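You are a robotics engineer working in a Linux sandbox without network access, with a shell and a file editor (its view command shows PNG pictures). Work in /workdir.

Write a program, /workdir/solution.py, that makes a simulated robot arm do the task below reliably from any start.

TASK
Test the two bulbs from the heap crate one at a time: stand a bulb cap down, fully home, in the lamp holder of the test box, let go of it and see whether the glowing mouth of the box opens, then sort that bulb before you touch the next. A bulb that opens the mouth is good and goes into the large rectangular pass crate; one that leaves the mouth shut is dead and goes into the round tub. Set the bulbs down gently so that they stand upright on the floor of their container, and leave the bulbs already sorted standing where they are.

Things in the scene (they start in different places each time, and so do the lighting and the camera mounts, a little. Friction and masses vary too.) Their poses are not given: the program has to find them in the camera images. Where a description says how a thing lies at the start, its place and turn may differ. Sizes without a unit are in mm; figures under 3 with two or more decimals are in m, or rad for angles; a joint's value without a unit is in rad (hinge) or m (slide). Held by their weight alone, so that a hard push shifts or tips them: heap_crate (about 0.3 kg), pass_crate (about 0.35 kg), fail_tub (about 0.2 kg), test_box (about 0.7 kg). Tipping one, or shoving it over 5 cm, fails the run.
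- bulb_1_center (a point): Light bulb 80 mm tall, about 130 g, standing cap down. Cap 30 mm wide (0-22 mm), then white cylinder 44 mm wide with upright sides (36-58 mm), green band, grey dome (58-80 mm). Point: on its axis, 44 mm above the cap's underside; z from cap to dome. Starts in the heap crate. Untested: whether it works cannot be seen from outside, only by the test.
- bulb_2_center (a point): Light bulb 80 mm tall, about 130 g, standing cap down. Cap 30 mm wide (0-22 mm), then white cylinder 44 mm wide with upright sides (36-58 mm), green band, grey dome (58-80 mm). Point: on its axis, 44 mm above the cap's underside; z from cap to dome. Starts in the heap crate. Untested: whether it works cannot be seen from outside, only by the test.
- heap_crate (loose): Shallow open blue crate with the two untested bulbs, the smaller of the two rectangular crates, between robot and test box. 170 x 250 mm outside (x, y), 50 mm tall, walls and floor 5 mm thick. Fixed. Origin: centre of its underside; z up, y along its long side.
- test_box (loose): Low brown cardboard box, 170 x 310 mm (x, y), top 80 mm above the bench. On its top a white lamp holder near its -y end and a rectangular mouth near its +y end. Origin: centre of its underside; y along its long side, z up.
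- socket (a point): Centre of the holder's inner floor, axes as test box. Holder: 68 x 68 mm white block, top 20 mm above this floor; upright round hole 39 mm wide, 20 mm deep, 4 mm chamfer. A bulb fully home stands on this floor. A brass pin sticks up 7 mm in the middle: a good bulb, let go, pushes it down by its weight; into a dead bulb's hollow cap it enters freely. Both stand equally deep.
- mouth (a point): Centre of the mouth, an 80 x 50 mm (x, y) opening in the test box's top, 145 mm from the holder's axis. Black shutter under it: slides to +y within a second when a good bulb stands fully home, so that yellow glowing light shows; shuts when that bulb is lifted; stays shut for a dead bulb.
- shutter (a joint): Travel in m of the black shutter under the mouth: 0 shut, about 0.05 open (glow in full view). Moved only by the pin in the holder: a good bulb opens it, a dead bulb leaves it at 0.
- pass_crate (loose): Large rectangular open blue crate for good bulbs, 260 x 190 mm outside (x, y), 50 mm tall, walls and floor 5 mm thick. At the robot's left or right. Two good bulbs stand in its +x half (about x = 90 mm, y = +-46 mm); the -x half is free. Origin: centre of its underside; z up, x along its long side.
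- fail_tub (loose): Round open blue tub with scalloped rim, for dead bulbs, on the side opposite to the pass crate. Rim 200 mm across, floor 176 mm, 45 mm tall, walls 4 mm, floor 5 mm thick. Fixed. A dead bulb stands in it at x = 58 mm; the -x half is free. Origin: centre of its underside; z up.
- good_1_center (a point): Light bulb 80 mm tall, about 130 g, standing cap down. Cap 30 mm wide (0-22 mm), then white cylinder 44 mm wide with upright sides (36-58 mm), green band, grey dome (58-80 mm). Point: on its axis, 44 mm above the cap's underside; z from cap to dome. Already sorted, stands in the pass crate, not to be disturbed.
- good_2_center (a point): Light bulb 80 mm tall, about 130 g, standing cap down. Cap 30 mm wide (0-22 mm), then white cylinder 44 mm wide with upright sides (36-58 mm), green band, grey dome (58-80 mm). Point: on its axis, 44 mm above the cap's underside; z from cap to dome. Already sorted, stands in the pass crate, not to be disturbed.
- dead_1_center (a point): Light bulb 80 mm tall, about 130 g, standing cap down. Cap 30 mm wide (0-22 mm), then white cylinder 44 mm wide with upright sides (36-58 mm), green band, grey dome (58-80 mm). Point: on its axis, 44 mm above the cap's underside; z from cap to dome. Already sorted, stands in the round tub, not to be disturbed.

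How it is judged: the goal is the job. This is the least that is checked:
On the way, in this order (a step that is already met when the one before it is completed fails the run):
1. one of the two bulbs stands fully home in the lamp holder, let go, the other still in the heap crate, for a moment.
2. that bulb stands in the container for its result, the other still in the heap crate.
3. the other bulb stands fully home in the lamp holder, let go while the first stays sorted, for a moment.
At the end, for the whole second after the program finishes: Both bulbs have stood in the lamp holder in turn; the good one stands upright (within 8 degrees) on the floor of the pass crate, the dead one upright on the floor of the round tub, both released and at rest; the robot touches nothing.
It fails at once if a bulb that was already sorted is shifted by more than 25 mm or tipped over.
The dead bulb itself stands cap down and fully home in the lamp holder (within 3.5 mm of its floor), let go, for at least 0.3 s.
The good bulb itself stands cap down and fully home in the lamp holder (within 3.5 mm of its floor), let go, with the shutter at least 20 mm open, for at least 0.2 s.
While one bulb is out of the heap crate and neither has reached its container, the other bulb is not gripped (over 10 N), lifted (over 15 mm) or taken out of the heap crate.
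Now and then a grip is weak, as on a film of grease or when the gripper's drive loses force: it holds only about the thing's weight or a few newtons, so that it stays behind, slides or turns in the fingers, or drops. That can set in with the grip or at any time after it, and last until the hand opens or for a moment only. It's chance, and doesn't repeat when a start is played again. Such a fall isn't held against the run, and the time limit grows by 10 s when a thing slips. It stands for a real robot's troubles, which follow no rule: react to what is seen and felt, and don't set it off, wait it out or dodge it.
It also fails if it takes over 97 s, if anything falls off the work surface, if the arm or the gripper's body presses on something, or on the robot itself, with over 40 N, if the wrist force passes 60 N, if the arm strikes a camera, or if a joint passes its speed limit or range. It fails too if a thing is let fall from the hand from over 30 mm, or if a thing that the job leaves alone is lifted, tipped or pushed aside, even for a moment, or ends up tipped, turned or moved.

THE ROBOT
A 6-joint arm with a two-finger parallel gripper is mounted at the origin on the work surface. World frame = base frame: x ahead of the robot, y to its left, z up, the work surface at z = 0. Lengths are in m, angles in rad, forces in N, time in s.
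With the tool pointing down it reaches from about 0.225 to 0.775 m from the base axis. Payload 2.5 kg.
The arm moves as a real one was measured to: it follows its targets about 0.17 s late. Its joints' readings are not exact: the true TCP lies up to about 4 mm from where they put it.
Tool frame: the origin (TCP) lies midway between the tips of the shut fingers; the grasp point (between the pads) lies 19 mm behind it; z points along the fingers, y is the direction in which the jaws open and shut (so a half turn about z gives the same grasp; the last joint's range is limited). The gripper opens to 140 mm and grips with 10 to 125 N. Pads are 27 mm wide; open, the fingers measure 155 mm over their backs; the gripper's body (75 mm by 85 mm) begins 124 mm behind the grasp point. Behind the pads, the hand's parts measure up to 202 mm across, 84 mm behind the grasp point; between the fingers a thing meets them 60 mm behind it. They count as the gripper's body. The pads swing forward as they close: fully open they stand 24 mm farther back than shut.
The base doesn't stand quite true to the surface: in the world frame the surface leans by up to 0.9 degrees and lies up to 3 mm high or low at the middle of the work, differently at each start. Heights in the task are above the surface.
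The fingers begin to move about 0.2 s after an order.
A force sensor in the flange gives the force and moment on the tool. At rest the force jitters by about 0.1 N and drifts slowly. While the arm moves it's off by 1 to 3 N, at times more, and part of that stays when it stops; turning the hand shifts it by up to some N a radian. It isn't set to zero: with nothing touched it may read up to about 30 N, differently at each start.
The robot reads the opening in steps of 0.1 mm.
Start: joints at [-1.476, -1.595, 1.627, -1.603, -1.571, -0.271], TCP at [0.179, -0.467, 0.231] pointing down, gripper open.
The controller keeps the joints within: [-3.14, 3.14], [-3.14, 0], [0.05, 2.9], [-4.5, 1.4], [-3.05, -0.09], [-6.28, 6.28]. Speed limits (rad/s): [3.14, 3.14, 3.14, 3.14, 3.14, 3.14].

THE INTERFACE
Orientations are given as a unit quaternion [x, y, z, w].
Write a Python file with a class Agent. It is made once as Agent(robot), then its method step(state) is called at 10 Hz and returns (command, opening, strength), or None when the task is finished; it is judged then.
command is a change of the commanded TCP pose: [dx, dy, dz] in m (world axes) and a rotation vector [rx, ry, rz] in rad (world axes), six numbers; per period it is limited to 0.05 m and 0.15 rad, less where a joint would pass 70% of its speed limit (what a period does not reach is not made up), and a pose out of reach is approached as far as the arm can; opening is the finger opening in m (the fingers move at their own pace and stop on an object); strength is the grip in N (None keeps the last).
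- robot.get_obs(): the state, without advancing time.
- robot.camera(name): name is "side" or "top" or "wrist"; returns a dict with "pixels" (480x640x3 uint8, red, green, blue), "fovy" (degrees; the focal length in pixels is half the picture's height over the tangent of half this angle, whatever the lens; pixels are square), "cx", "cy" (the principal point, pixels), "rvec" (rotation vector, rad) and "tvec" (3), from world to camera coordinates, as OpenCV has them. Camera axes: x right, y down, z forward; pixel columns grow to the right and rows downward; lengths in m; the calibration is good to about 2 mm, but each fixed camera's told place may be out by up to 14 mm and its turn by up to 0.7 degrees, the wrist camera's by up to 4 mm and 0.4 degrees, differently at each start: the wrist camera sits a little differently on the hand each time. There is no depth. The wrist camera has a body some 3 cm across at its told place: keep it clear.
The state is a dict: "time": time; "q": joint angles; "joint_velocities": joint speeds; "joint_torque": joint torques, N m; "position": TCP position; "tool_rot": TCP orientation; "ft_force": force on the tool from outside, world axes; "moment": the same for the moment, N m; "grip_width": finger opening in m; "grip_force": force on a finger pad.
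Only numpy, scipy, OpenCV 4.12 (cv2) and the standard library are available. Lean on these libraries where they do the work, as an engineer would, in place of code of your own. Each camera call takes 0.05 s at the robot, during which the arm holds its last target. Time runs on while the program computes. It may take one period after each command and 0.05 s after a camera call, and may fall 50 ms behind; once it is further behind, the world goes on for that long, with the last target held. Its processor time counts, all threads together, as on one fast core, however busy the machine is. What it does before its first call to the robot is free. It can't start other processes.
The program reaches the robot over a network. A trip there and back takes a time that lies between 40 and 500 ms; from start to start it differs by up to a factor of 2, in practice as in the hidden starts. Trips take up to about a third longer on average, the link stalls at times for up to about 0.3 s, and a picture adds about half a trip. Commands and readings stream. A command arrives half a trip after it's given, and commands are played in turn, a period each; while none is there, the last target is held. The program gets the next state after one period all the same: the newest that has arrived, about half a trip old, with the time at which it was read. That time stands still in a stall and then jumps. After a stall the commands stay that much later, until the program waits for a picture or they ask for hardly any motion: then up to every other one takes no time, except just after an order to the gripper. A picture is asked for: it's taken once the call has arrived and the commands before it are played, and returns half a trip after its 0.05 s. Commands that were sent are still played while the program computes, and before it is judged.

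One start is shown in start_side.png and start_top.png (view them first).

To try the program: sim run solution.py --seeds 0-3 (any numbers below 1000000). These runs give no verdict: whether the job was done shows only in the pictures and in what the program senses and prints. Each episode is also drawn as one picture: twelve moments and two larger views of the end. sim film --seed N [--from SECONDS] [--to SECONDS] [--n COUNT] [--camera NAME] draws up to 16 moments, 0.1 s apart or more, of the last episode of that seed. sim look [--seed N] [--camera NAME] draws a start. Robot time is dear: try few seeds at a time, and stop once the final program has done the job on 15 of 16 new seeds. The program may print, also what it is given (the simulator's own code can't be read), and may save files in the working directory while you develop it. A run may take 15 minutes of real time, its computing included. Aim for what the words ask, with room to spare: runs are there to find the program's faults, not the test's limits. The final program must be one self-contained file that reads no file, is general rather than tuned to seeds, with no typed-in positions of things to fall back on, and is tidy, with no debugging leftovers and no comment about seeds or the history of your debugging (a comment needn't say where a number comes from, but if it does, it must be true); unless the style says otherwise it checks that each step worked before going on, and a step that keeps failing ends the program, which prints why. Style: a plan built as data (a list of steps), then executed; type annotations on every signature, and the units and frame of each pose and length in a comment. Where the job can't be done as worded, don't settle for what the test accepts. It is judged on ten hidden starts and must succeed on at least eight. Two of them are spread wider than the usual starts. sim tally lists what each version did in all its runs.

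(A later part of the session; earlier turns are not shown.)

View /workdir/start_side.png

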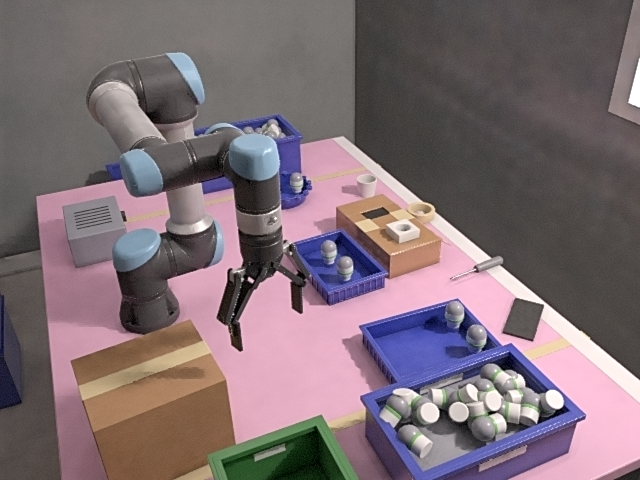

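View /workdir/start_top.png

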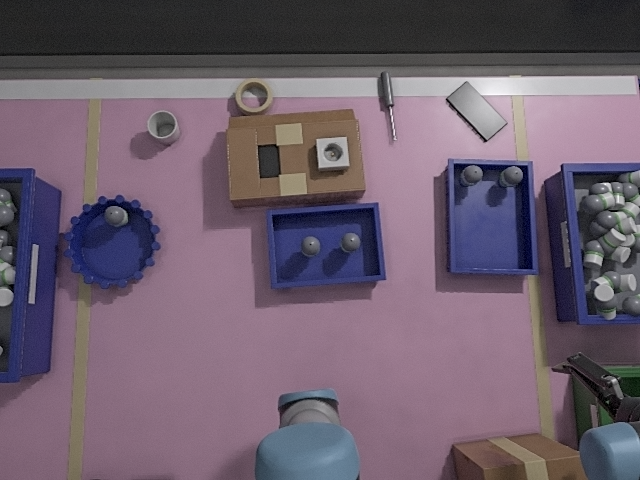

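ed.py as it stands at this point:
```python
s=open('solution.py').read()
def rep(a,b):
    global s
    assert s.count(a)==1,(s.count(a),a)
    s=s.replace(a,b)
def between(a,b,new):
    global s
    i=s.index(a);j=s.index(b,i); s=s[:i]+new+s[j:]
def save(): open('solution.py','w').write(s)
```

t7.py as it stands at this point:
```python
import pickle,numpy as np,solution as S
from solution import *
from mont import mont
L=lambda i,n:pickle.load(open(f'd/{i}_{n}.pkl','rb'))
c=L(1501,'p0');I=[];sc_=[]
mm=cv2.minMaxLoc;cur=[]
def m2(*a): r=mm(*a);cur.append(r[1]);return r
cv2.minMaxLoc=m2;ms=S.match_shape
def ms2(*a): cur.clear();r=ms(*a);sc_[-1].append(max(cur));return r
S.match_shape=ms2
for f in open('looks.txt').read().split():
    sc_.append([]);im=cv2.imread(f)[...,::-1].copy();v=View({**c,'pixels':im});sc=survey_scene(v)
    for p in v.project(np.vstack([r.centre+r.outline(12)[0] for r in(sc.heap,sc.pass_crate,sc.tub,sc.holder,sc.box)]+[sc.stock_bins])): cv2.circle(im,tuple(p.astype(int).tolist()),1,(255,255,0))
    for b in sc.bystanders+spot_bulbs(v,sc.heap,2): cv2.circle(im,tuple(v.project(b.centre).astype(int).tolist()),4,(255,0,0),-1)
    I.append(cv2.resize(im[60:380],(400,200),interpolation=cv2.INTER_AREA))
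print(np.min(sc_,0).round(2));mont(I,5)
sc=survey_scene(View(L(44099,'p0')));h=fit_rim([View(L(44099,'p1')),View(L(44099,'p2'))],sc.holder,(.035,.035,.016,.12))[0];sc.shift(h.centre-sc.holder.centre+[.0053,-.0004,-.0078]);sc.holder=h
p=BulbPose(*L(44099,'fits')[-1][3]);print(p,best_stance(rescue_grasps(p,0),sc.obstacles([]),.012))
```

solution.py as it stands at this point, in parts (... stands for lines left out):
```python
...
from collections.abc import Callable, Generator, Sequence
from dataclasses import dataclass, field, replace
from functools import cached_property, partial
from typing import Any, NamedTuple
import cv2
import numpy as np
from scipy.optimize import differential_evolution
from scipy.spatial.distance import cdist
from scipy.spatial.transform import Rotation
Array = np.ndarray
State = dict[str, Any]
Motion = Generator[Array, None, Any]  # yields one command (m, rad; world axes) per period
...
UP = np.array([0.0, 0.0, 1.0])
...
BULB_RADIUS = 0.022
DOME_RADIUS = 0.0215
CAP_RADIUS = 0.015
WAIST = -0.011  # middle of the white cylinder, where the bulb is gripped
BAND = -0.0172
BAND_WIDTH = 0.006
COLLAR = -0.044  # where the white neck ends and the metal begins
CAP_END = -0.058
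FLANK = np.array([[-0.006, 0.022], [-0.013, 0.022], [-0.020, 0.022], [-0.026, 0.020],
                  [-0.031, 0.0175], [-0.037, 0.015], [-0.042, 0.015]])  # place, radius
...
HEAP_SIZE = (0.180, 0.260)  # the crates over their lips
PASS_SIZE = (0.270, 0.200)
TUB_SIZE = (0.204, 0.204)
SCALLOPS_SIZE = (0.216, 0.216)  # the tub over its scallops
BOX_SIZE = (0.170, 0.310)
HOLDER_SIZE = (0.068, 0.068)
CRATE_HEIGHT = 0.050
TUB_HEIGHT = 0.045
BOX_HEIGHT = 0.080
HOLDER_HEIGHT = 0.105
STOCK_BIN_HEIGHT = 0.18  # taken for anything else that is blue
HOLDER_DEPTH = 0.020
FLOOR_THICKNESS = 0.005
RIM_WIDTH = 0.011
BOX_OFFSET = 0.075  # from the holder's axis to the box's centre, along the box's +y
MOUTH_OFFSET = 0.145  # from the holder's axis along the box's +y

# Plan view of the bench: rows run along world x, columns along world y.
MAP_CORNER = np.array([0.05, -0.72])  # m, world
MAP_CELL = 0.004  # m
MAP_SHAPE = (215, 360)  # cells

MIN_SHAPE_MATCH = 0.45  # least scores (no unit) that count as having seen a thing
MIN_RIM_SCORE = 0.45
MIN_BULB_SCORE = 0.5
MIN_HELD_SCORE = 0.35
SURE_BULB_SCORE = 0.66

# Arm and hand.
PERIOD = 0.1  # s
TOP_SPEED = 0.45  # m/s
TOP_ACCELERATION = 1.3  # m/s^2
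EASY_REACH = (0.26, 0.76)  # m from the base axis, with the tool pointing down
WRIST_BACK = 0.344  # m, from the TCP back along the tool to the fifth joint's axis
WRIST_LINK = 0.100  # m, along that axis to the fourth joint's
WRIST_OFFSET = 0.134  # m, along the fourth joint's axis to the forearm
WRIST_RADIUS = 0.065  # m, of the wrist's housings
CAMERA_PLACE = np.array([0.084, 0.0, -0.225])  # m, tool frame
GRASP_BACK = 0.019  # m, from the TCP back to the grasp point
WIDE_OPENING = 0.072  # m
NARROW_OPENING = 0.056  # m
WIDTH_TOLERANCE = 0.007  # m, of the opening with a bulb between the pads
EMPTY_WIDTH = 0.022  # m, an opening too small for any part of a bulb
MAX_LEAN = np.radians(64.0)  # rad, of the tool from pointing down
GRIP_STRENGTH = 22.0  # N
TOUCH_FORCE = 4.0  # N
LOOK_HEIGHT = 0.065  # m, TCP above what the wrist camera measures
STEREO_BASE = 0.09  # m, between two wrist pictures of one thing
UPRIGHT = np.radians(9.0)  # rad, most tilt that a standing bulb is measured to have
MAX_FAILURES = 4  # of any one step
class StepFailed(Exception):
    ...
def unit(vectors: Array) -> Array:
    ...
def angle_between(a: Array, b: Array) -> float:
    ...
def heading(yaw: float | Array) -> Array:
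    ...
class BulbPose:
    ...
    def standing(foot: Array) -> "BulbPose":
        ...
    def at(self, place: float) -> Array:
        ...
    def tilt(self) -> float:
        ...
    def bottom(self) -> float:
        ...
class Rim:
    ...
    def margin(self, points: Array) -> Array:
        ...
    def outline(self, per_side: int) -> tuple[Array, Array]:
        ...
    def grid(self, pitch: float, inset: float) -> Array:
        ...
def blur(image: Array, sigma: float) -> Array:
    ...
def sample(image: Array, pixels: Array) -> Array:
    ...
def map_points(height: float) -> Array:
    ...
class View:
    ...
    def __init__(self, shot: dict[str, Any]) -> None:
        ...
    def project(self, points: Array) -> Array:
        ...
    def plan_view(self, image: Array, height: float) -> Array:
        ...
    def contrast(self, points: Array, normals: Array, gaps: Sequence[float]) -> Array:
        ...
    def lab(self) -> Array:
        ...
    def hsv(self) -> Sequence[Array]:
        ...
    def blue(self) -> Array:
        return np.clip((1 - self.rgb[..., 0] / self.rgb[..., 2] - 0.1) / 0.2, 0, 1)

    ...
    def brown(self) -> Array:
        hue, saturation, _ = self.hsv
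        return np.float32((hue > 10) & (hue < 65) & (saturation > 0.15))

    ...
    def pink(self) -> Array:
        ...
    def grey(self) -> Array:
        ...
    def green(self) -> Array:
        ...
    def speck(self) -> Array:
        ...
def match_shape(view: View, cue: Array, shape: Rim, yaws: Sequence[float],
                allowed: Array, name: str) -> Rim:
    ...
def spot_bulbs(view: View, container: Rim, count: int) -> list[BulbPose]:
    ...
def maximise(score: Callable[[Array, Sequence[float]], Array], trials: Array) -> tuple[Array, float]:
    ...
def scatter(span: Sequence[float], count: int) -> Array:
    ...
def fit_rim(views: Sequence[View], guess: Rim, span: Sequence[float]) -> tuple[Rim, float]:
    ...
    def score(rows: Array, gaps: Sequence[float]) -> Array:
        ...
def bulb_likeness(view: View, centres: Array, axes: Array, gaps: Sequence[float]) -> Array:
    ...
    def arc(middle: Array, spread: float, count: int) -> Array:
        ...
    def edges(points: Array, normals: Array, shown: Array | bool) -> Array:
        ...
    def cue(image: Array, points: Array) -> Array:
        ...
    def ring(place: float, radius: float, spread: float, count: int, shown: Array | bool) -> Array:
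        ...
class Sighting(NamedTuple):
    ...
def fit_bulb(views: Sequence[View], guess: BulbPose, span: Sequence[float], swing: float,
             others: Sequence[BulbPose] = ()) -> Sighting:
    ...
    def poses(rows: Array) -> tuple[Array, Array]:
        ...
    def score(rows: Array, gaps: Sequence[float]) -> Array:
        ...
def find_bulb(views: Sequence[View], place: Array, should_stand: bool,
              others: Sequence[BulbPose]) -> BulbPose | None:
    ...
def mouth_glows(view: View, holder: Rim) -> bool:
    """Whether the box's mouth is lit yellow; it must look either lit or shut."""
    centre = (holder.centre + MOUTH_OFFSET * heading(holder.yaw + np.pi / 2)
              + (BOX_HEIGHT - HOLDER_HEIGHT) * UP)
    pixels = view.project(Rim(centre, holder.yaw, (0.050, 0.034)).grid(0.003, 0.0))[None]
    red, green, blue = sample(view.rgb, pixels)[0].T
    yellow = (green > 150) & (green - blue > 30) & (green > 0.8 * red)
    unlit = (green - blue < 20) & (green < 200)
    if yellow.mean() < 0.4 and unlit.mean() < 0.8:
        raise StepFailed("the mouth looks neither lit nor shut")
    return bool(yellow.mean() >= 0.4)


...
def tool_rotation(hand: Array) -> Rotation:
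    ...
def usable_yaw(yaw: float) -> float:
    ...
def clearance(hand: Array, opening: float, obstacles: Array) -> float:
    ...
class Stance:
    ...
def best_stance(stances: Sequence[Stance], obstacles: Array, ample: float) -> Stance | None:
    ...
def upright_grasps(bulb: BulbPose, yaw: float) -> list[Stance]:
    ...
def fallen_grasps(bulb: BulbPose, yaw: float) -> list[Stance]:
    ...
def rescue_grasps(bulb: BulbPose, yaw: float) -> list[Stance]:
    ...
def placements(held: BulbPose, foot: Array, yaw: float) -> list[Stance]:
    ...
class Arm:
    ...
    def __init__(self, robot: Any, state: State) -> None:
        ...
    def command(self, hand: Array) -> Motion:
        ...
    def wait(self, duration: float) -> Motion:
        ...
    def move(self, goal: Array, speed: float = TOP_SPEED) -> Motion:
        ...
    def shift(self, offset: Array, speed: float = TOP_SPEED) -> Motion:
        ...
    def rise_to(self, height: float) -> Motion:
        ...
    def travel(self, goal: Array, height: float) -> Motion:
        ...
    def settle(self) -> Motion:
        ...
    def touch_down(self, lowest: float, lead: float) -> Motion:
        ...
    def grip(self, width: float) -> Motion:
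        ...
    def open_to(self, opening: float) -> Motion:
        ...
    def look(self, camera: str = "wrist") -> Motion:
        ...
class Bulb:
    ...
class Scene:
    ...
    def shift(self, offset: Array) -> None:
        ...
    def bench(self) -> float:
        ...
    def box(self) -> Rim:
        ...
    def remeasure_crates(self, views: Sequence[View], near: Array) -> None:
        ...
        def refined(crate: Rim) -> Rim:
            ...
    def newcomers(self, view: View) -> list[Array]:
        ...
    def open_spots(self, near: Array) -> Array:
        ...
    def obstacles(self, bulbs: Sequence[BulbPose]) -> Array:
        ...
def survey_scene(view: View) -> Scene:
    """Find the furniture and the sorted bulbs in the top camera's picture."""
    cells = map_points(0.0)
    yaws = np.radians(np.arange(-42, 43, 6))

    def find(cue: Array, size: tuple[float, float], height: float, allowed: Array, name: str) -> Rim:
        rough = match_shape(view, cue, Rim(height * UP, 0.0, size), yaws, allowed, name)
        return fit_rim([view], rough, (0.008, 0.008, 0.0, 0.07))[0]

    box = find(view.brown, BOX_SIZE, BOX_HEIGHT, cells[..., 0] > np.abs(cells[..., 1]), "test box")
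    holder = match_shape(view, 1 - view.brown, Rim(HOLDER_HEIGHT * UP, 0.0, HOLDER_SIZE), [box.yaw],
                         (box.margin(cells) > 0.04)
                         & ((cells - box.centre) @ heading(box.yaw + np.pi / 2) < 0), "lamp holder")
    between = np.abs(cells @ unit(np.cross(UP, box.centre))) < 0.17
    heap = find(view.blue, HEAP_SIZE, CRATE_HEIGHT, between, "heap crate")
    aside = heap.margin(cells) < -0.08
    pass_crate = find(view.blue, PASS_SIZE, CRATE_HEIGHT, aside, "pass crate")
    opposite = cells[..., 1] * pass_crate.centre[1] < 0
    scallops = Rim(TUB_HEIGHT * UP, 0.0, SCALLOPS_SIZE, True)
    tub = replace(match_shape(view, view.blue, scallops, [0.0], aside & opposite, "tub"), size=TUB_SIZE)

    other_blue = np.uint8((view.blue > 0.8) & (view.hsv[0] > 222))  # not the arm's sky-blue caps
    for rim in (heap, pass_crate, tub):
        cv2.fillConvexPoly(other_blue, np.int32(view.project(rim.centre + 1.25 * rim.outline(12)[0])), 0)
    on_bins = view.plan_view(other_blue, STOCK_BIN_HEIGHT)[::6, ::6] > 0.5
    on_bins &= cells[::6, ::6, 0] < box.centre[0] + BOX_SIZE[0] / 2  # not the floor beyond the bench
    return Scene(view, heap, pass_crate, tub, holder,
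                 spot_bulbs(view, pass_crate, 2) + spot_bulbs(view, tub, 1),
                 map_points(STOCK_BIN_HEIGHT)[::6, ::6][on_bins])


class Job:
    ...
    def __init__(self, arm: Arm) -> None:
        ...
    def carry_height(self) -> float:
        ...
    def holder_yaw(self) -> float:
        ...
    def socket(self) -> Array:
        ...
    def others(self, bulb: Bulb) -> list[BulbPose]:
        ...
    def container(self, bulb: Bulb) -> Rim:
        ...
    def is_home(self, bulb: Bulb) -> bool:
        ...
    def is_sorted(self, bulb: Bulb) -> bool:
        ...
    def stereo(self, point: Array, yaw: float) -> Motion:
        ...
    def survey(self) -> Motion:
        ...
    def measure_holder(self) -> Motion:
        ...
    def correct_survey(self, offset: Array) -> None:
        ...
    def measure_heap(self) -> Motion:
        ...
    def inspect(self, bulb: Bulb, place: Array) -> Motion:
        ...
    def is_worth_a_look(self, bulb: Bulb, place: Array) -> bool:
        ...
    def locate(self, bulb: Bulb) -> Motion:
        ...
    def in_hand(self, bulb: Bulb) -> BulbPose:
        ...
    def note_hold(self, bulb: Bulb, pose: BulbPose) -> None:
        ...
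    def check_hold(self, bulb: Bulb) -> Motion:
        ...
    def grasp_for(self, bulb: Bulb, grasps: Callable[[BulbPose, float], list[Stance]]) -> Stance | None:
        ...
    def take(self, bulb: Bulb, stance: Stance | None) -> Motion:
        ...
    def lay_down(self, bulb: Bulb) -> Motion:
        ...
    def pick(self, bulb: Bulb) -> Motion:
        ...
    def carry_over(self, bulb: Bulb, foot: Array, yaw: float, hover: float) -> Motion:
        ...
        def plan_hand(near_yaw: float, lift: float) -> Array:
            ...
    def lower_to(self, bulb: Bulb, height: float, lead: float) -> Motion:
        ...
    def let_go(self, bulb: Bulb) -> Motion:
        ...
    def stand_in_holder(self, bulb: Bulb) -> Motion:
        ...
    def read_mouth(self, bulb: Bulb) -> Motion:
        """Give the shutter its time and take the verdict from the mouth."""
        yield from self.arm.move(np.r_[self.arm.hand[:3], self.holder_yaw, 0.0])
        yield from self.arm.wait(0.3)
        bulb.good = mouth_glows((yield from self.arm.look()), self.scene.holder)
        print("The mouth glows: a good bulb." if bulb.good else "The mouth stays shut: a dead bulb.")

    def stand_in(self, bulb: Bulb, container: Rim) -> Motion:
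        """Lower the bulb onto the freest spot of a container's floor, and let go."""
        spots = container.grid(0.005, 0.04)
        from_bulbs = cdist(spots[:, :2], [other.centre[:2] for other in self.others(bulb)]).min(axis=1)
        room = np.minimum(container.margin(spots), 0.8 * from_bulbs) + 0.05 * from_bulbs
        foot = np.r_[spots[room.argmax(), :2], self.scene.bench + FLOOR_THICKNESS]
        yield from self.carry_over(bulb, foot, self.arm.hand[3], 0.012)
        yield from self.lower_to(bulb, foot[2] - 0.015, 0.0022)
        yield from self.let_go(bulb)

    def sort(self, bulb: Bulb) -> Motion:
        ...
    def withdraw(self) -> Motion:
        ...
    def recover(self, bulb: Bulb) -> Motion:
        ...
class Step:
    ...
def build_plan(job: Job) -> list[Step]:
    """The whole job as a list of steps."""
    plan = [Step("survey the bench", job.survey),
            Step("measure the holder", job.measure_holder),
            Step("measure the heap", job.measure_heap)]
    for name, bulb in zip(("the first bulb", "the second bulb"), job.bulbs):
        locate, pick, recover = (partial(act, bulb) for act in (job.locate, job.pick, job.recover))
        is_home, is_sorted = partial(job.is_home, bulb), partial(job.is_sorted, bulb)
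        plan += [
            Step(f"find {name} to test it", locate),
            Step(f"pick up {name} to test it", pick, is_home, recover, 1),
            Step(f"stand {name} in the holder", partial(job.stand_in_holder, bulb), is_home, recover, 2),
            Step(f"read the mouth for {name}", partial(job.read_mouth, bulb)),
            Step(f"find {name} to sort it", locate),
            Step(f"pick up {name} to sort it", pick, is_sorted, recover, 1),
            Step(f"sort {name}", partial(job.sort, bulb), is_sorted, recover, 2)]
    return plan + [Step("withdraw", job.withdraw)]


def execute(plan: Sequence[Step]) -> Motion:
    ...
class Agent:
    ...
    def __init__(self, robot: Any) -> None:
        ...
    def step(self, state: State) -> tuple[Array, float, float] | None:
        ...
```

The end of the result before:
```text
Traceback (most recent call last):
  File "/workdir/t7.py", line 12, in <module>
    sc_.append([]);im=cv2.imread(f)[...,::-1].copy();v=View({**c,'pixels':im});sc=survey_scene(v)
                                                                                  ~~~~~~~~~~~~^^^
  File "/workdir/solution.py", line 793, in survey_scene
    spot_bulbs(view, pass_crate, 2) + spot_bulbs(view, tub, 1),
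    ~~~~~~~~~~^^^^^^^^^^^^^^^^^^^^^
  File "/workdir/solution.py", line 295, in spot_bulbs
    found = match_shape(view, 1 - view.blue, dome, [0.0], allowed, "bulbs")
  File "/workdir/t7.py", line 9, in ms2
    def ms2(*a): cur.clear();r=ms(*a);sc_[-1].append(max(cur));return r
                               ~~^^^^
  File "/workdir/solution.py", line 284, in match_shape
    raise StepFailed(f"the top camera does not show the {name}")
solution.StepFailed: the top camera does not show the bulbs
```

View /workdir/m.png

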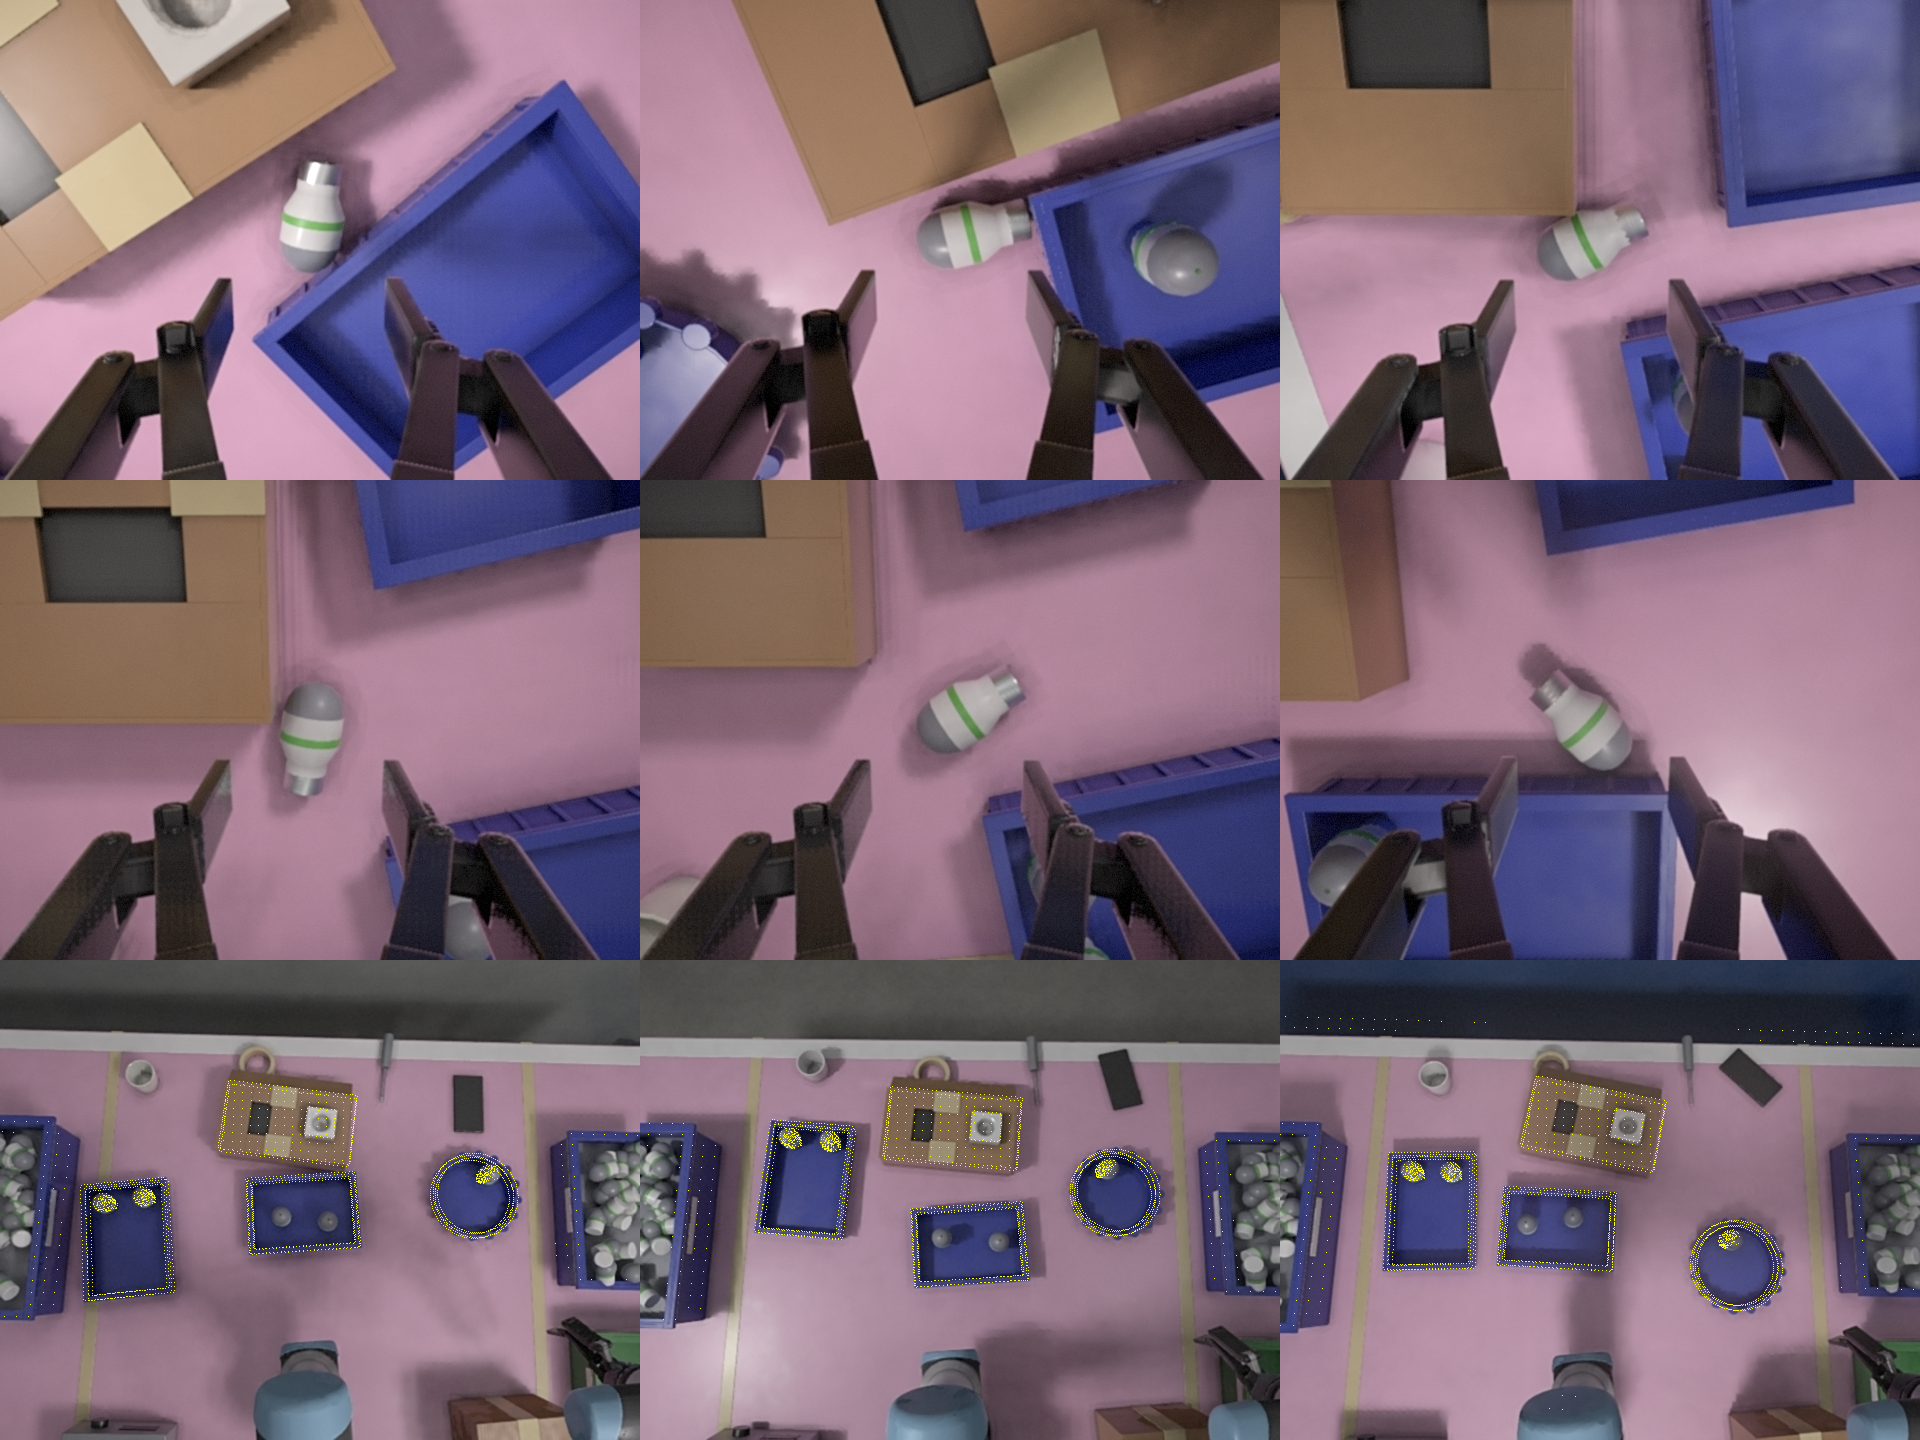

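```bash
cd /workdir; sed -i 's/^S.match_shape=ms2/S.match_shape=ms2;S.MIN_SHAPE_MATCH=0;F=[]/; s/^    I.append/    F.append(im);I.append/; s/^print(np.min(sc_,0).round(2));mont(I,5)/sc_=np.array(sc_);o=np.argsort(sc_.min(1))[:6];print(sc_.min(0).round(2),o+100,sc_[o].round(2),sep="\\n");mont(I,5,"all.png");mont([F[i] for i in o])/' t7.py; python3 t7.py
```

View /workdir/m.png

```text
[0.62 0.92 0.6  0.61 0.77 0.59 0.37 0.68 0.68 0.66]
[102 138 111 137 136 104]
[[0.63 0.97 0.82 0.61 0.85 0.61 0.37 0.91 0.76 0.73]
 [0.67 0.99 0.9  0.72 0.81 0.59 0.39 0.85 0.78 0.76]
 [0.68 0.97 0.6  0.9  0.85 0.87 0.85 0.8  0.7  0.66]
 [0.62 0.99 0.93 0.95 0.84 0.84 0.83 0.84 0.74 0.73]
 [0.62 0.96 0.94 0.76 0.86 0.91 0.9  0.87 0.86 0.86]
 [0.64 0.95 0.89 0.82 0.87 0.88 0.87 0.84 0.78 0.77]]
Traceback (most recent call last):
  File "/workdir/t7.py", line 17, in <module>
    sc=survey_scene(View(L(44099,'p0')));h=fit_rim([View(L(44099,'p1')),View(L(44099,'p2'))],sc.holder,(.035,.035,.016,.12))[0];sc.shift(h.centre-sc.holder.centre+[.0053,-.0004,-.0078]);sc.holder=h
  File "/workdir/solution.py", line 775, in survey_scene
    box = find(view.brown, BOX_SIZE, BOX_HEIGHT, cells[..., 0] > np.abs(cells[..., 1]), "test box")
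  File "/workdir/solution.py", line 772, in find
    rough = match_shape(view, cue, Rim(height * UP, 0.0, size), yaws, allowed, name)
  File "/workdir/t7.py", line 9, in ms2
    def ms2(*a): cur.clear();r=ms(*a);sc_[-1].append(max(cur));return r
                                      ^^^^^^^^^^^^^^
AttributeError: 'numpy.ndarray' object has no attribute 'append'
```

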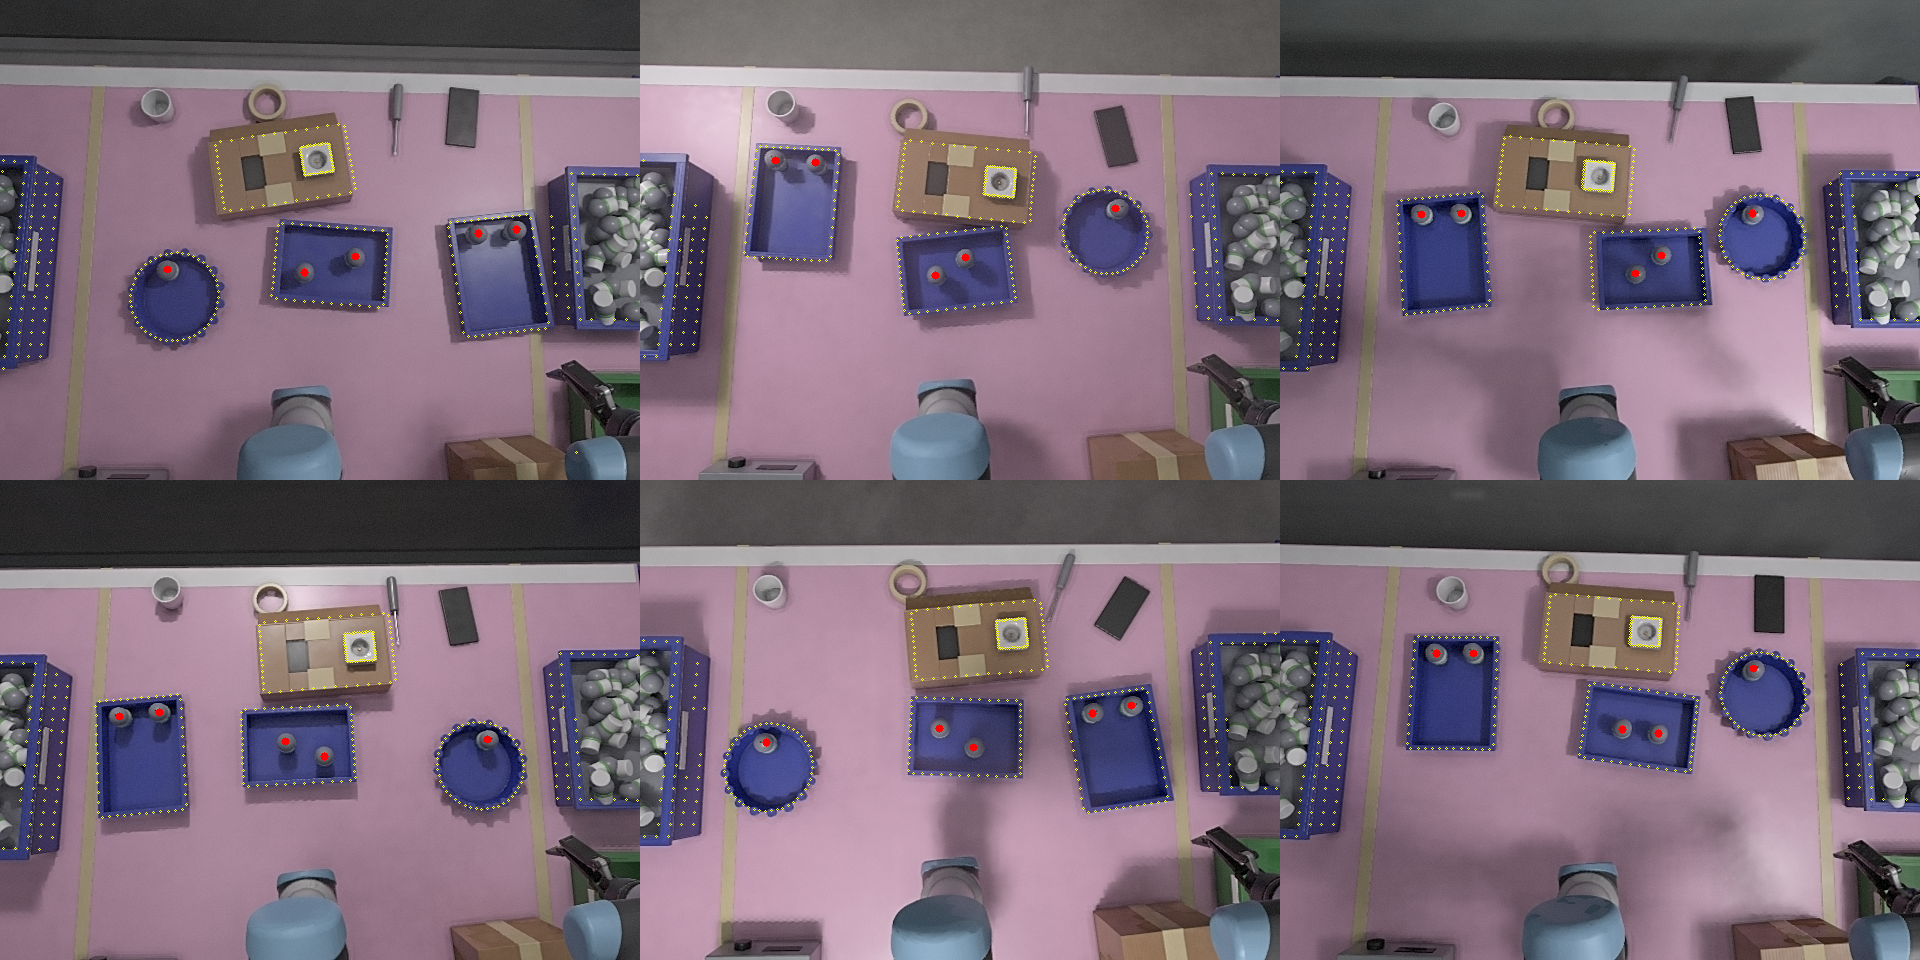

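```bash
cd /workdir; python3 - <<'E'
from ed import *
rep('''        return np.clip((1 - self.rgb[..., 0] / self.rgb[..., 2] - 0.1) / 0.2, 0, 1)''','''        """Blue, also where glare has paled it."""
        red, _, blue = cv2.split(self.rgb)
        return np.clip(((blue - red) / np.minimum(blue, 100) - 0.1) / 0.2, 0, 1)''')
rep("box.centre))) < 0.17","box.centre))) < 0.28")
rep("MIN_SHAPE_MATCH = 0.45","MIN_SHAPE_MATCH = 0.25")
rep("(saturation > 0.15)","(saturation > 0.13)")
rep("(green < 200)","(green < 245)  # the shutter is black, or grey in glare")
rep('''    def stand_in(self''','''    def change_viewpoint(self) -> Motion:
        """Bring the camera a little nearer to the mouth, out of any glare."""
        yield from self.arm.shift(-0.03 * heading(self.holder_yaw))

    def stand_in(self''')
rep("partial(job.read_mouth, bulb)),","partial(job.read_mouth, bulb), None, job.change_viewpoint),")
save()
E
sed -i 's/^sc=survey_scene(View(L(44099/S.match_shape=ms;&/' t7.py; python3 t7.py
```

View /workdir/all.png

```text
[0.62 0.93 0.75 0.61 0.8  0.68 0.5  0.71 0.64 0.64]
[138 102 100 136 104 111]
[[0.67 0.98 0.89 0.73 0.82 0.69 0.5  0.84 0.73 0.7 ]
 [0.63 0.98 0.81 0.63 0.85 0.68 0.56 0.9  0.73 0.71]
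 [0.66 0.97 0.81 0.61 0.83 0.86 0.86 0.87 0.79 0.79]
 [0.62 0.96 0.93 0.73 0.87 0.89 0.89 0.83 0.85 0.8 ]
 [0.64 0.97 0.85 0.78 0.87 0.86 0.85 0.81 0.72 0.71]
 [0.68 0.98 0.9  0.88 0.87 0.82 0.78 0.71 0.64 0.64]]
BulbPose(centre=array([ 0.57282897, -0.12008964,  0.01980663]), axis=array([-0.3942862 , -0.91738419, -0.05426456])) None
```

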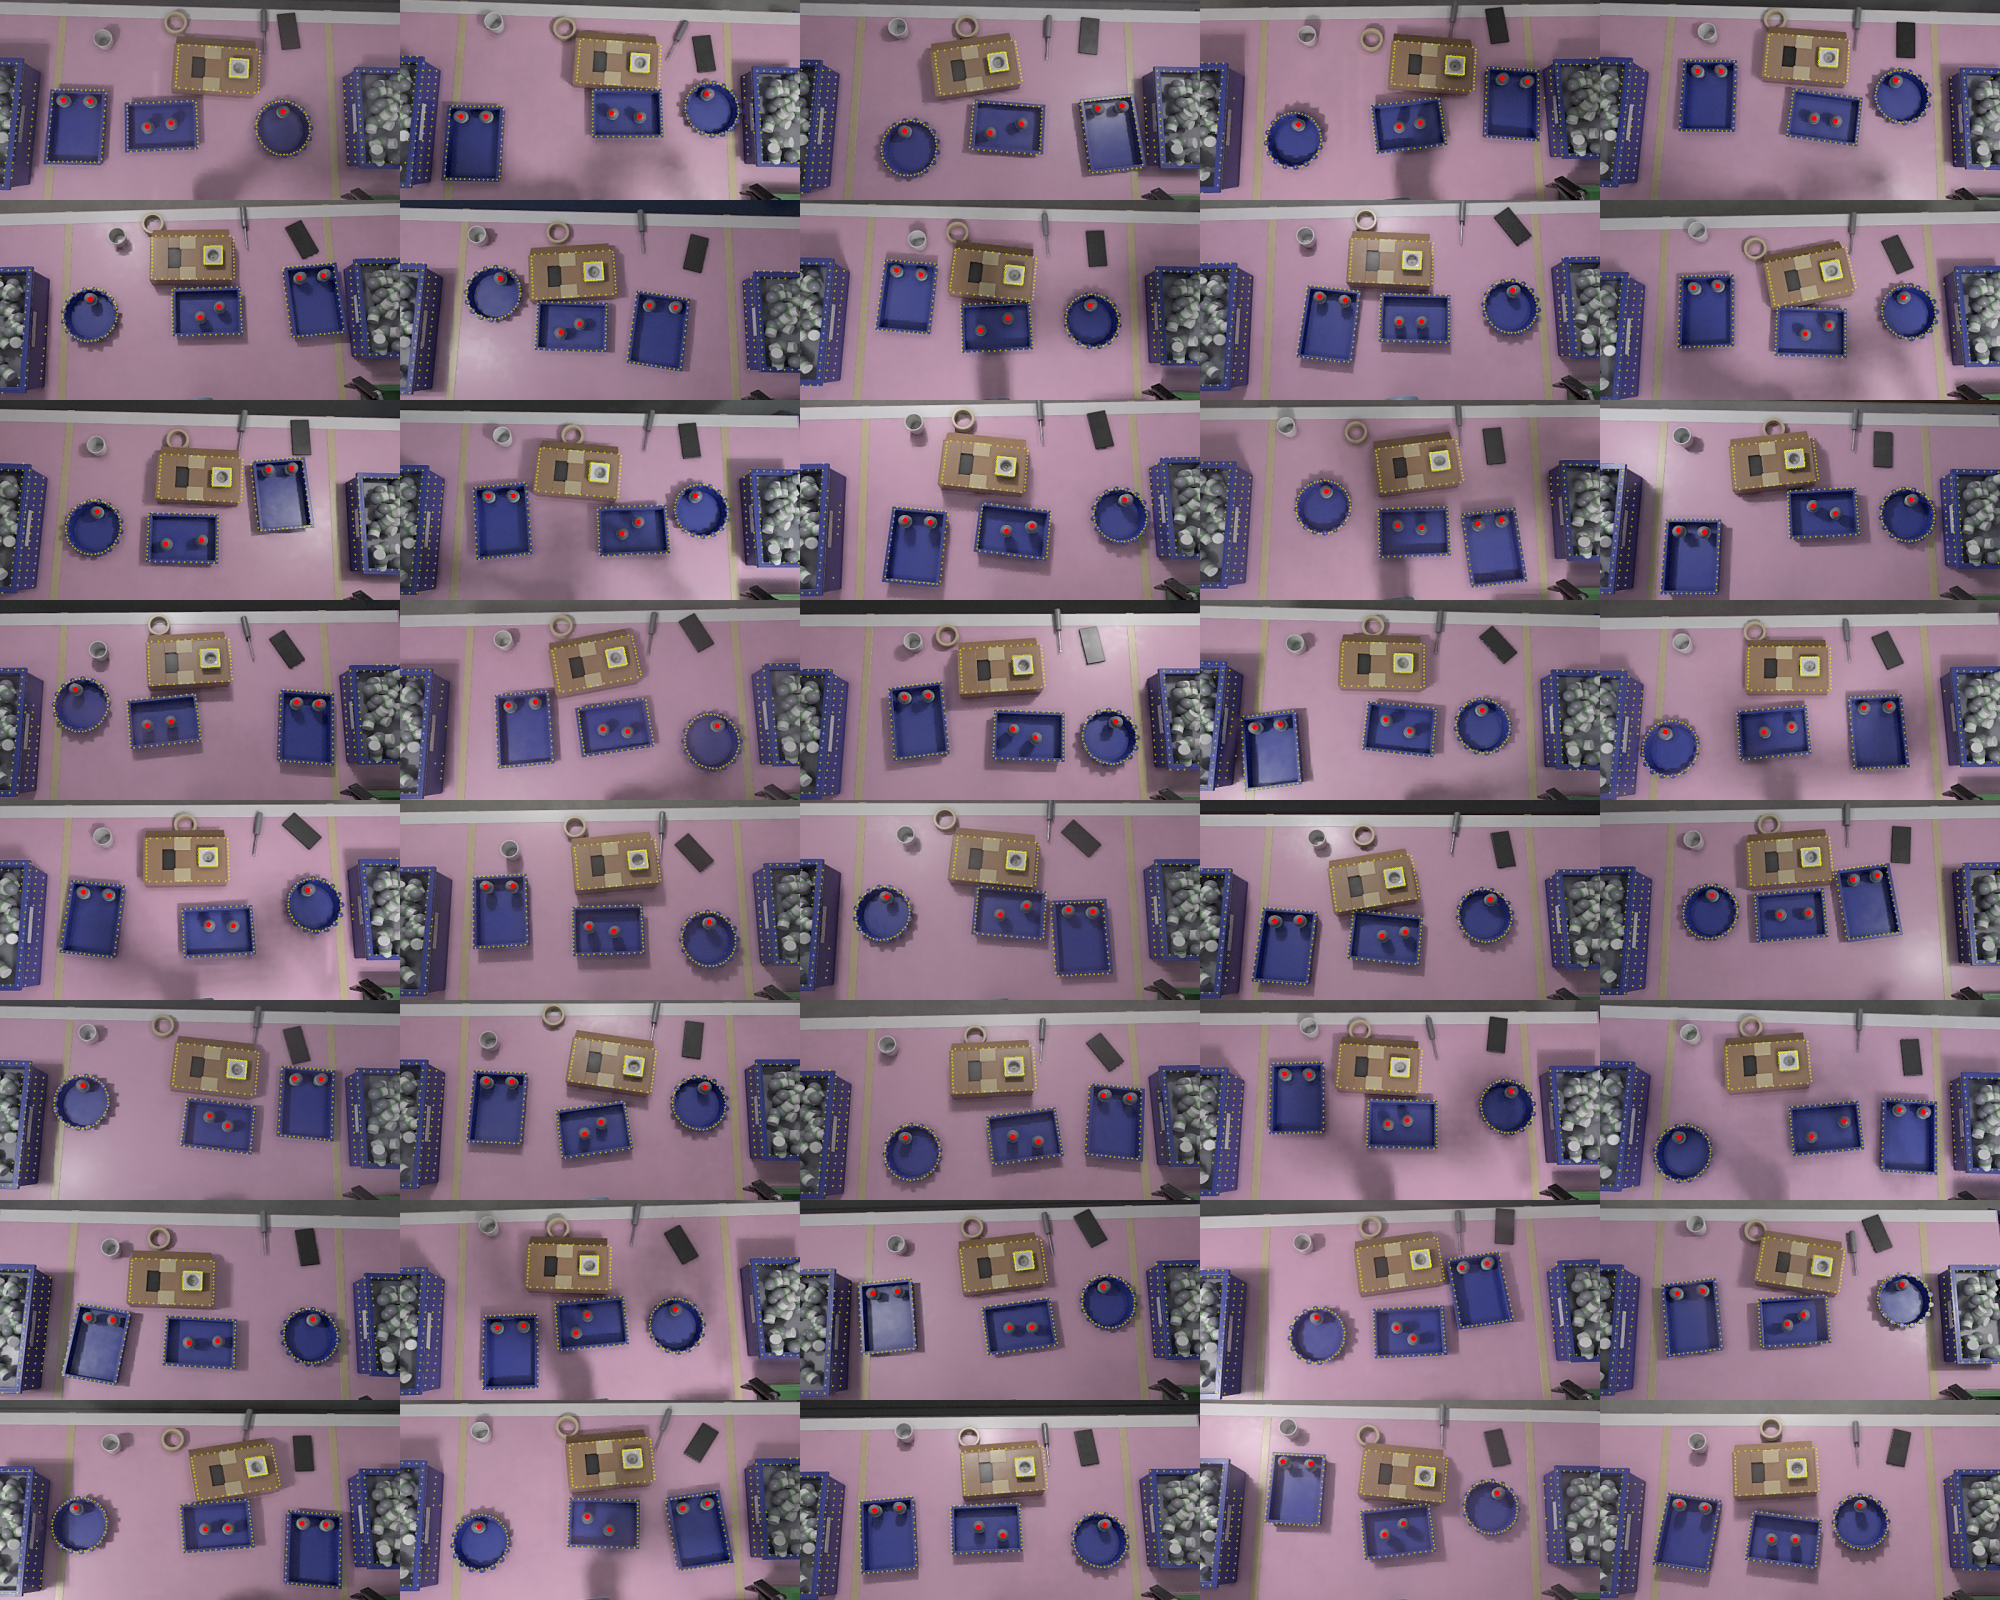

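```bash
cd /workdir; cat > t8.py <<'E'
import pickle,numpy as np,solution as S
from solution import *
c=pickle.load(open('d/1501_p0.pkl','rb'))
mm=cv2.minMaxLoc;cur=[]
def m2(*a): r=mm(*a);cur.append(r[1]);return r
cv2.minMaxLoc=m2;S.MIN_SHAPE_MATCH=0
for n,f in enumerate(open('looks.txt').read().split()):
    v=View({**c,'pixels':cv2.imread(f)[...,::-1].copy()});sc=survey_scene(v);B=spot_bulbs(v,sc.heap,2);o=[]
    ob=sc.obstacles(sc.bystanders+B[1:]);st=best_stance(upright_grasps(B[0],-1.57),ob,.012);o.append(st and (round(1e3*clearance(st.hand,st.opening,ob)),st.opening))
    for C in (sc.pass_crate,sc.tub):
        spots=C.grid(.005,.04);fb=cdist(spots[:,:2],[b.centre[:2] for b in sc.bystanders]).min(1)
        foot=np.r_[spots[(np.minimum(C.margin(spots),.8*fb)+.05*fb).argmax(),:2],.005]
        st=best_stance(placements(BulbPose(np.array([0,0,-.03]),-UP),foot,-1.57),ob,.02);o.append(st and (round(1e3*clearance(st.hand,st.opening,ob)),round(float(st.hand[3]),1),round(1e3*cdist([foot[:2]],sc.stock_bins[:,:2]).min())))
    cur.clear();match_shape(v,v.blue,Rim(.05*UP,0,HEAP_SIZE),np.radians(np.arange(-42,43,6)),sc.heap.margin(map_points(0))<0,'')
    print(100+n,o,'rival %.2f'%max(cur))
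E
python3 t8.py
```

```text
100 [(25, 0.072), (28, -1.6, 104), (18, -2.6, 167)] rival 0.49
101 [(13, 0.072), (32, -1.6, 100), (12, -1.8, 71)] rival 0.48
102 [(9, 0.072), (27, -1.6, 67), (18, -2.9, 232)] rival 0.51
103 [(23, 0.072), (23, -1.6, 69), (17, -0.5, 186)] rival 0.50
104 [(14, 0.072), (30, -1.6, 190), (18, -2.9, 120)] rival 0.49
105 [(15, 0.072), (31, -1.6, 80), (18, -0.5, 96)] rival 0.45
106 [(21, 0.072), (28, -1.6, 276), (18, -0.5, 145)] rival 0.47
107 [(13, 0.072), (20, -1.6, 184), (18, -2.6, 156)] rival 0.46
108 [(13, 0.072), (30, -1.6, 244), (17, -0.5, 122)] rival 0.47
109 [(9, 0.072), (25, -1.6, 185), (18, -2.6, 99)] rival 0.46
110 [(19, 0.072), (34, -1.6, 203), (18, -0.5, 129)] rival 0.46
111 [(15, 0.072), (27, -1.6, 178), (15, -2.1, 85)] rival 0.48
112 [(10, 0.072), (22, -1.6, 240), (15, -0.8, 81)] rival 0.47
113 [(10, 0.072), (33, -1.6, 206), (18, -0.5, 213)] rival 0.48
114 [(20, 0.072), (25, -1.6, 164), (15, -0.8, 91)] rival 0.49
115 [(13, 0.072), (23, -1.6, 89), (18, -2.6, 120)] rival 0.46
116 [(10, 0.072), (33, -1.6, 237), (18, -0.5, 127)] rival 0.48
117 [(18, 0.072), (29, -1.6, 238), (17, -0.5, 106)] rival 0.46
118 [(13, 0.072), (28, -1.6, 69), (18, -2.6, 162)] rival 0.47
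119 [(24, 0.072), (23, -1.6, 245), (13, -2.1, 74)] rival 0.47
120 [(13, 0.072), (30, -1.6, 132), (11, -1.6, 67)] rival 0.47
121 [(14, 0.072), (30, -1.6, 192), (18, -2.6, 119)] rival 0.47
122 [(11, 0.072), (22, -1.6, 215), (18, -0.3, 163)] rival 0.46
123 [(9, 0.072), (26, -1.6, 139), (18, -0.3, 193)] rival 0.47
124 [(23, 0.072), (33, -1.6, 281), (17, -0.5, 170)] rival 0.46
125 [(13, 0.072), (23, -1.6, 109), (13, -1.0, 83)] rival 0.47
126 [(11, 0.072), (32, -1.6, 150), (18, -0.3, 137)] rival 0.47
127 [(13, 0.072), (31, -1.6, 114), (18, -2.6, 201)] rival 0.48
128 [(18, 0.072), (23, -1.6, 147), (18, -0.5, 116)] rival 0.46
129 [(11, 0.072), (21, -1.6, 103), (18, -2.6, 118)] rival 0.46
130 [(21, 0.072), (28, -1.6, 128), (17, -0.5, 126)] rival 0.46
131 [(11, 0.072), (25, -1.6, 211), (18, -2.9, 244)] rival 0.46
132 [(13, 0.072), (27, -1.6, 95), (15, -2.4, 91)] rival 0.44
133 [(13, 0.072), (32, -1.6, 203), (18, -0.3, 231)] rival 0.47
134 [(14, 0.072), (33, -1.6, 162), (14, -0.3, 94)] rival 0.47
135 [(13, 0.072), (23, -1.6, 89), (18, -2.9, 102)] rival 0.47
136 [(8, 0.072), (33, -1.6, 143), (18, -2.6, 110)] rival 0.46
137 [(12, 0.072), (34, -1.6, 128), (18, -0.5, 123)] rival 0.47
138 [(10, 0.072), (32, -1.6, 143), (18, -0.5, 158)] rival 0.48
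139 [(21, 0.072), (32, -1.6, 116), (18, -2.9, 281)] rival 0.47
```

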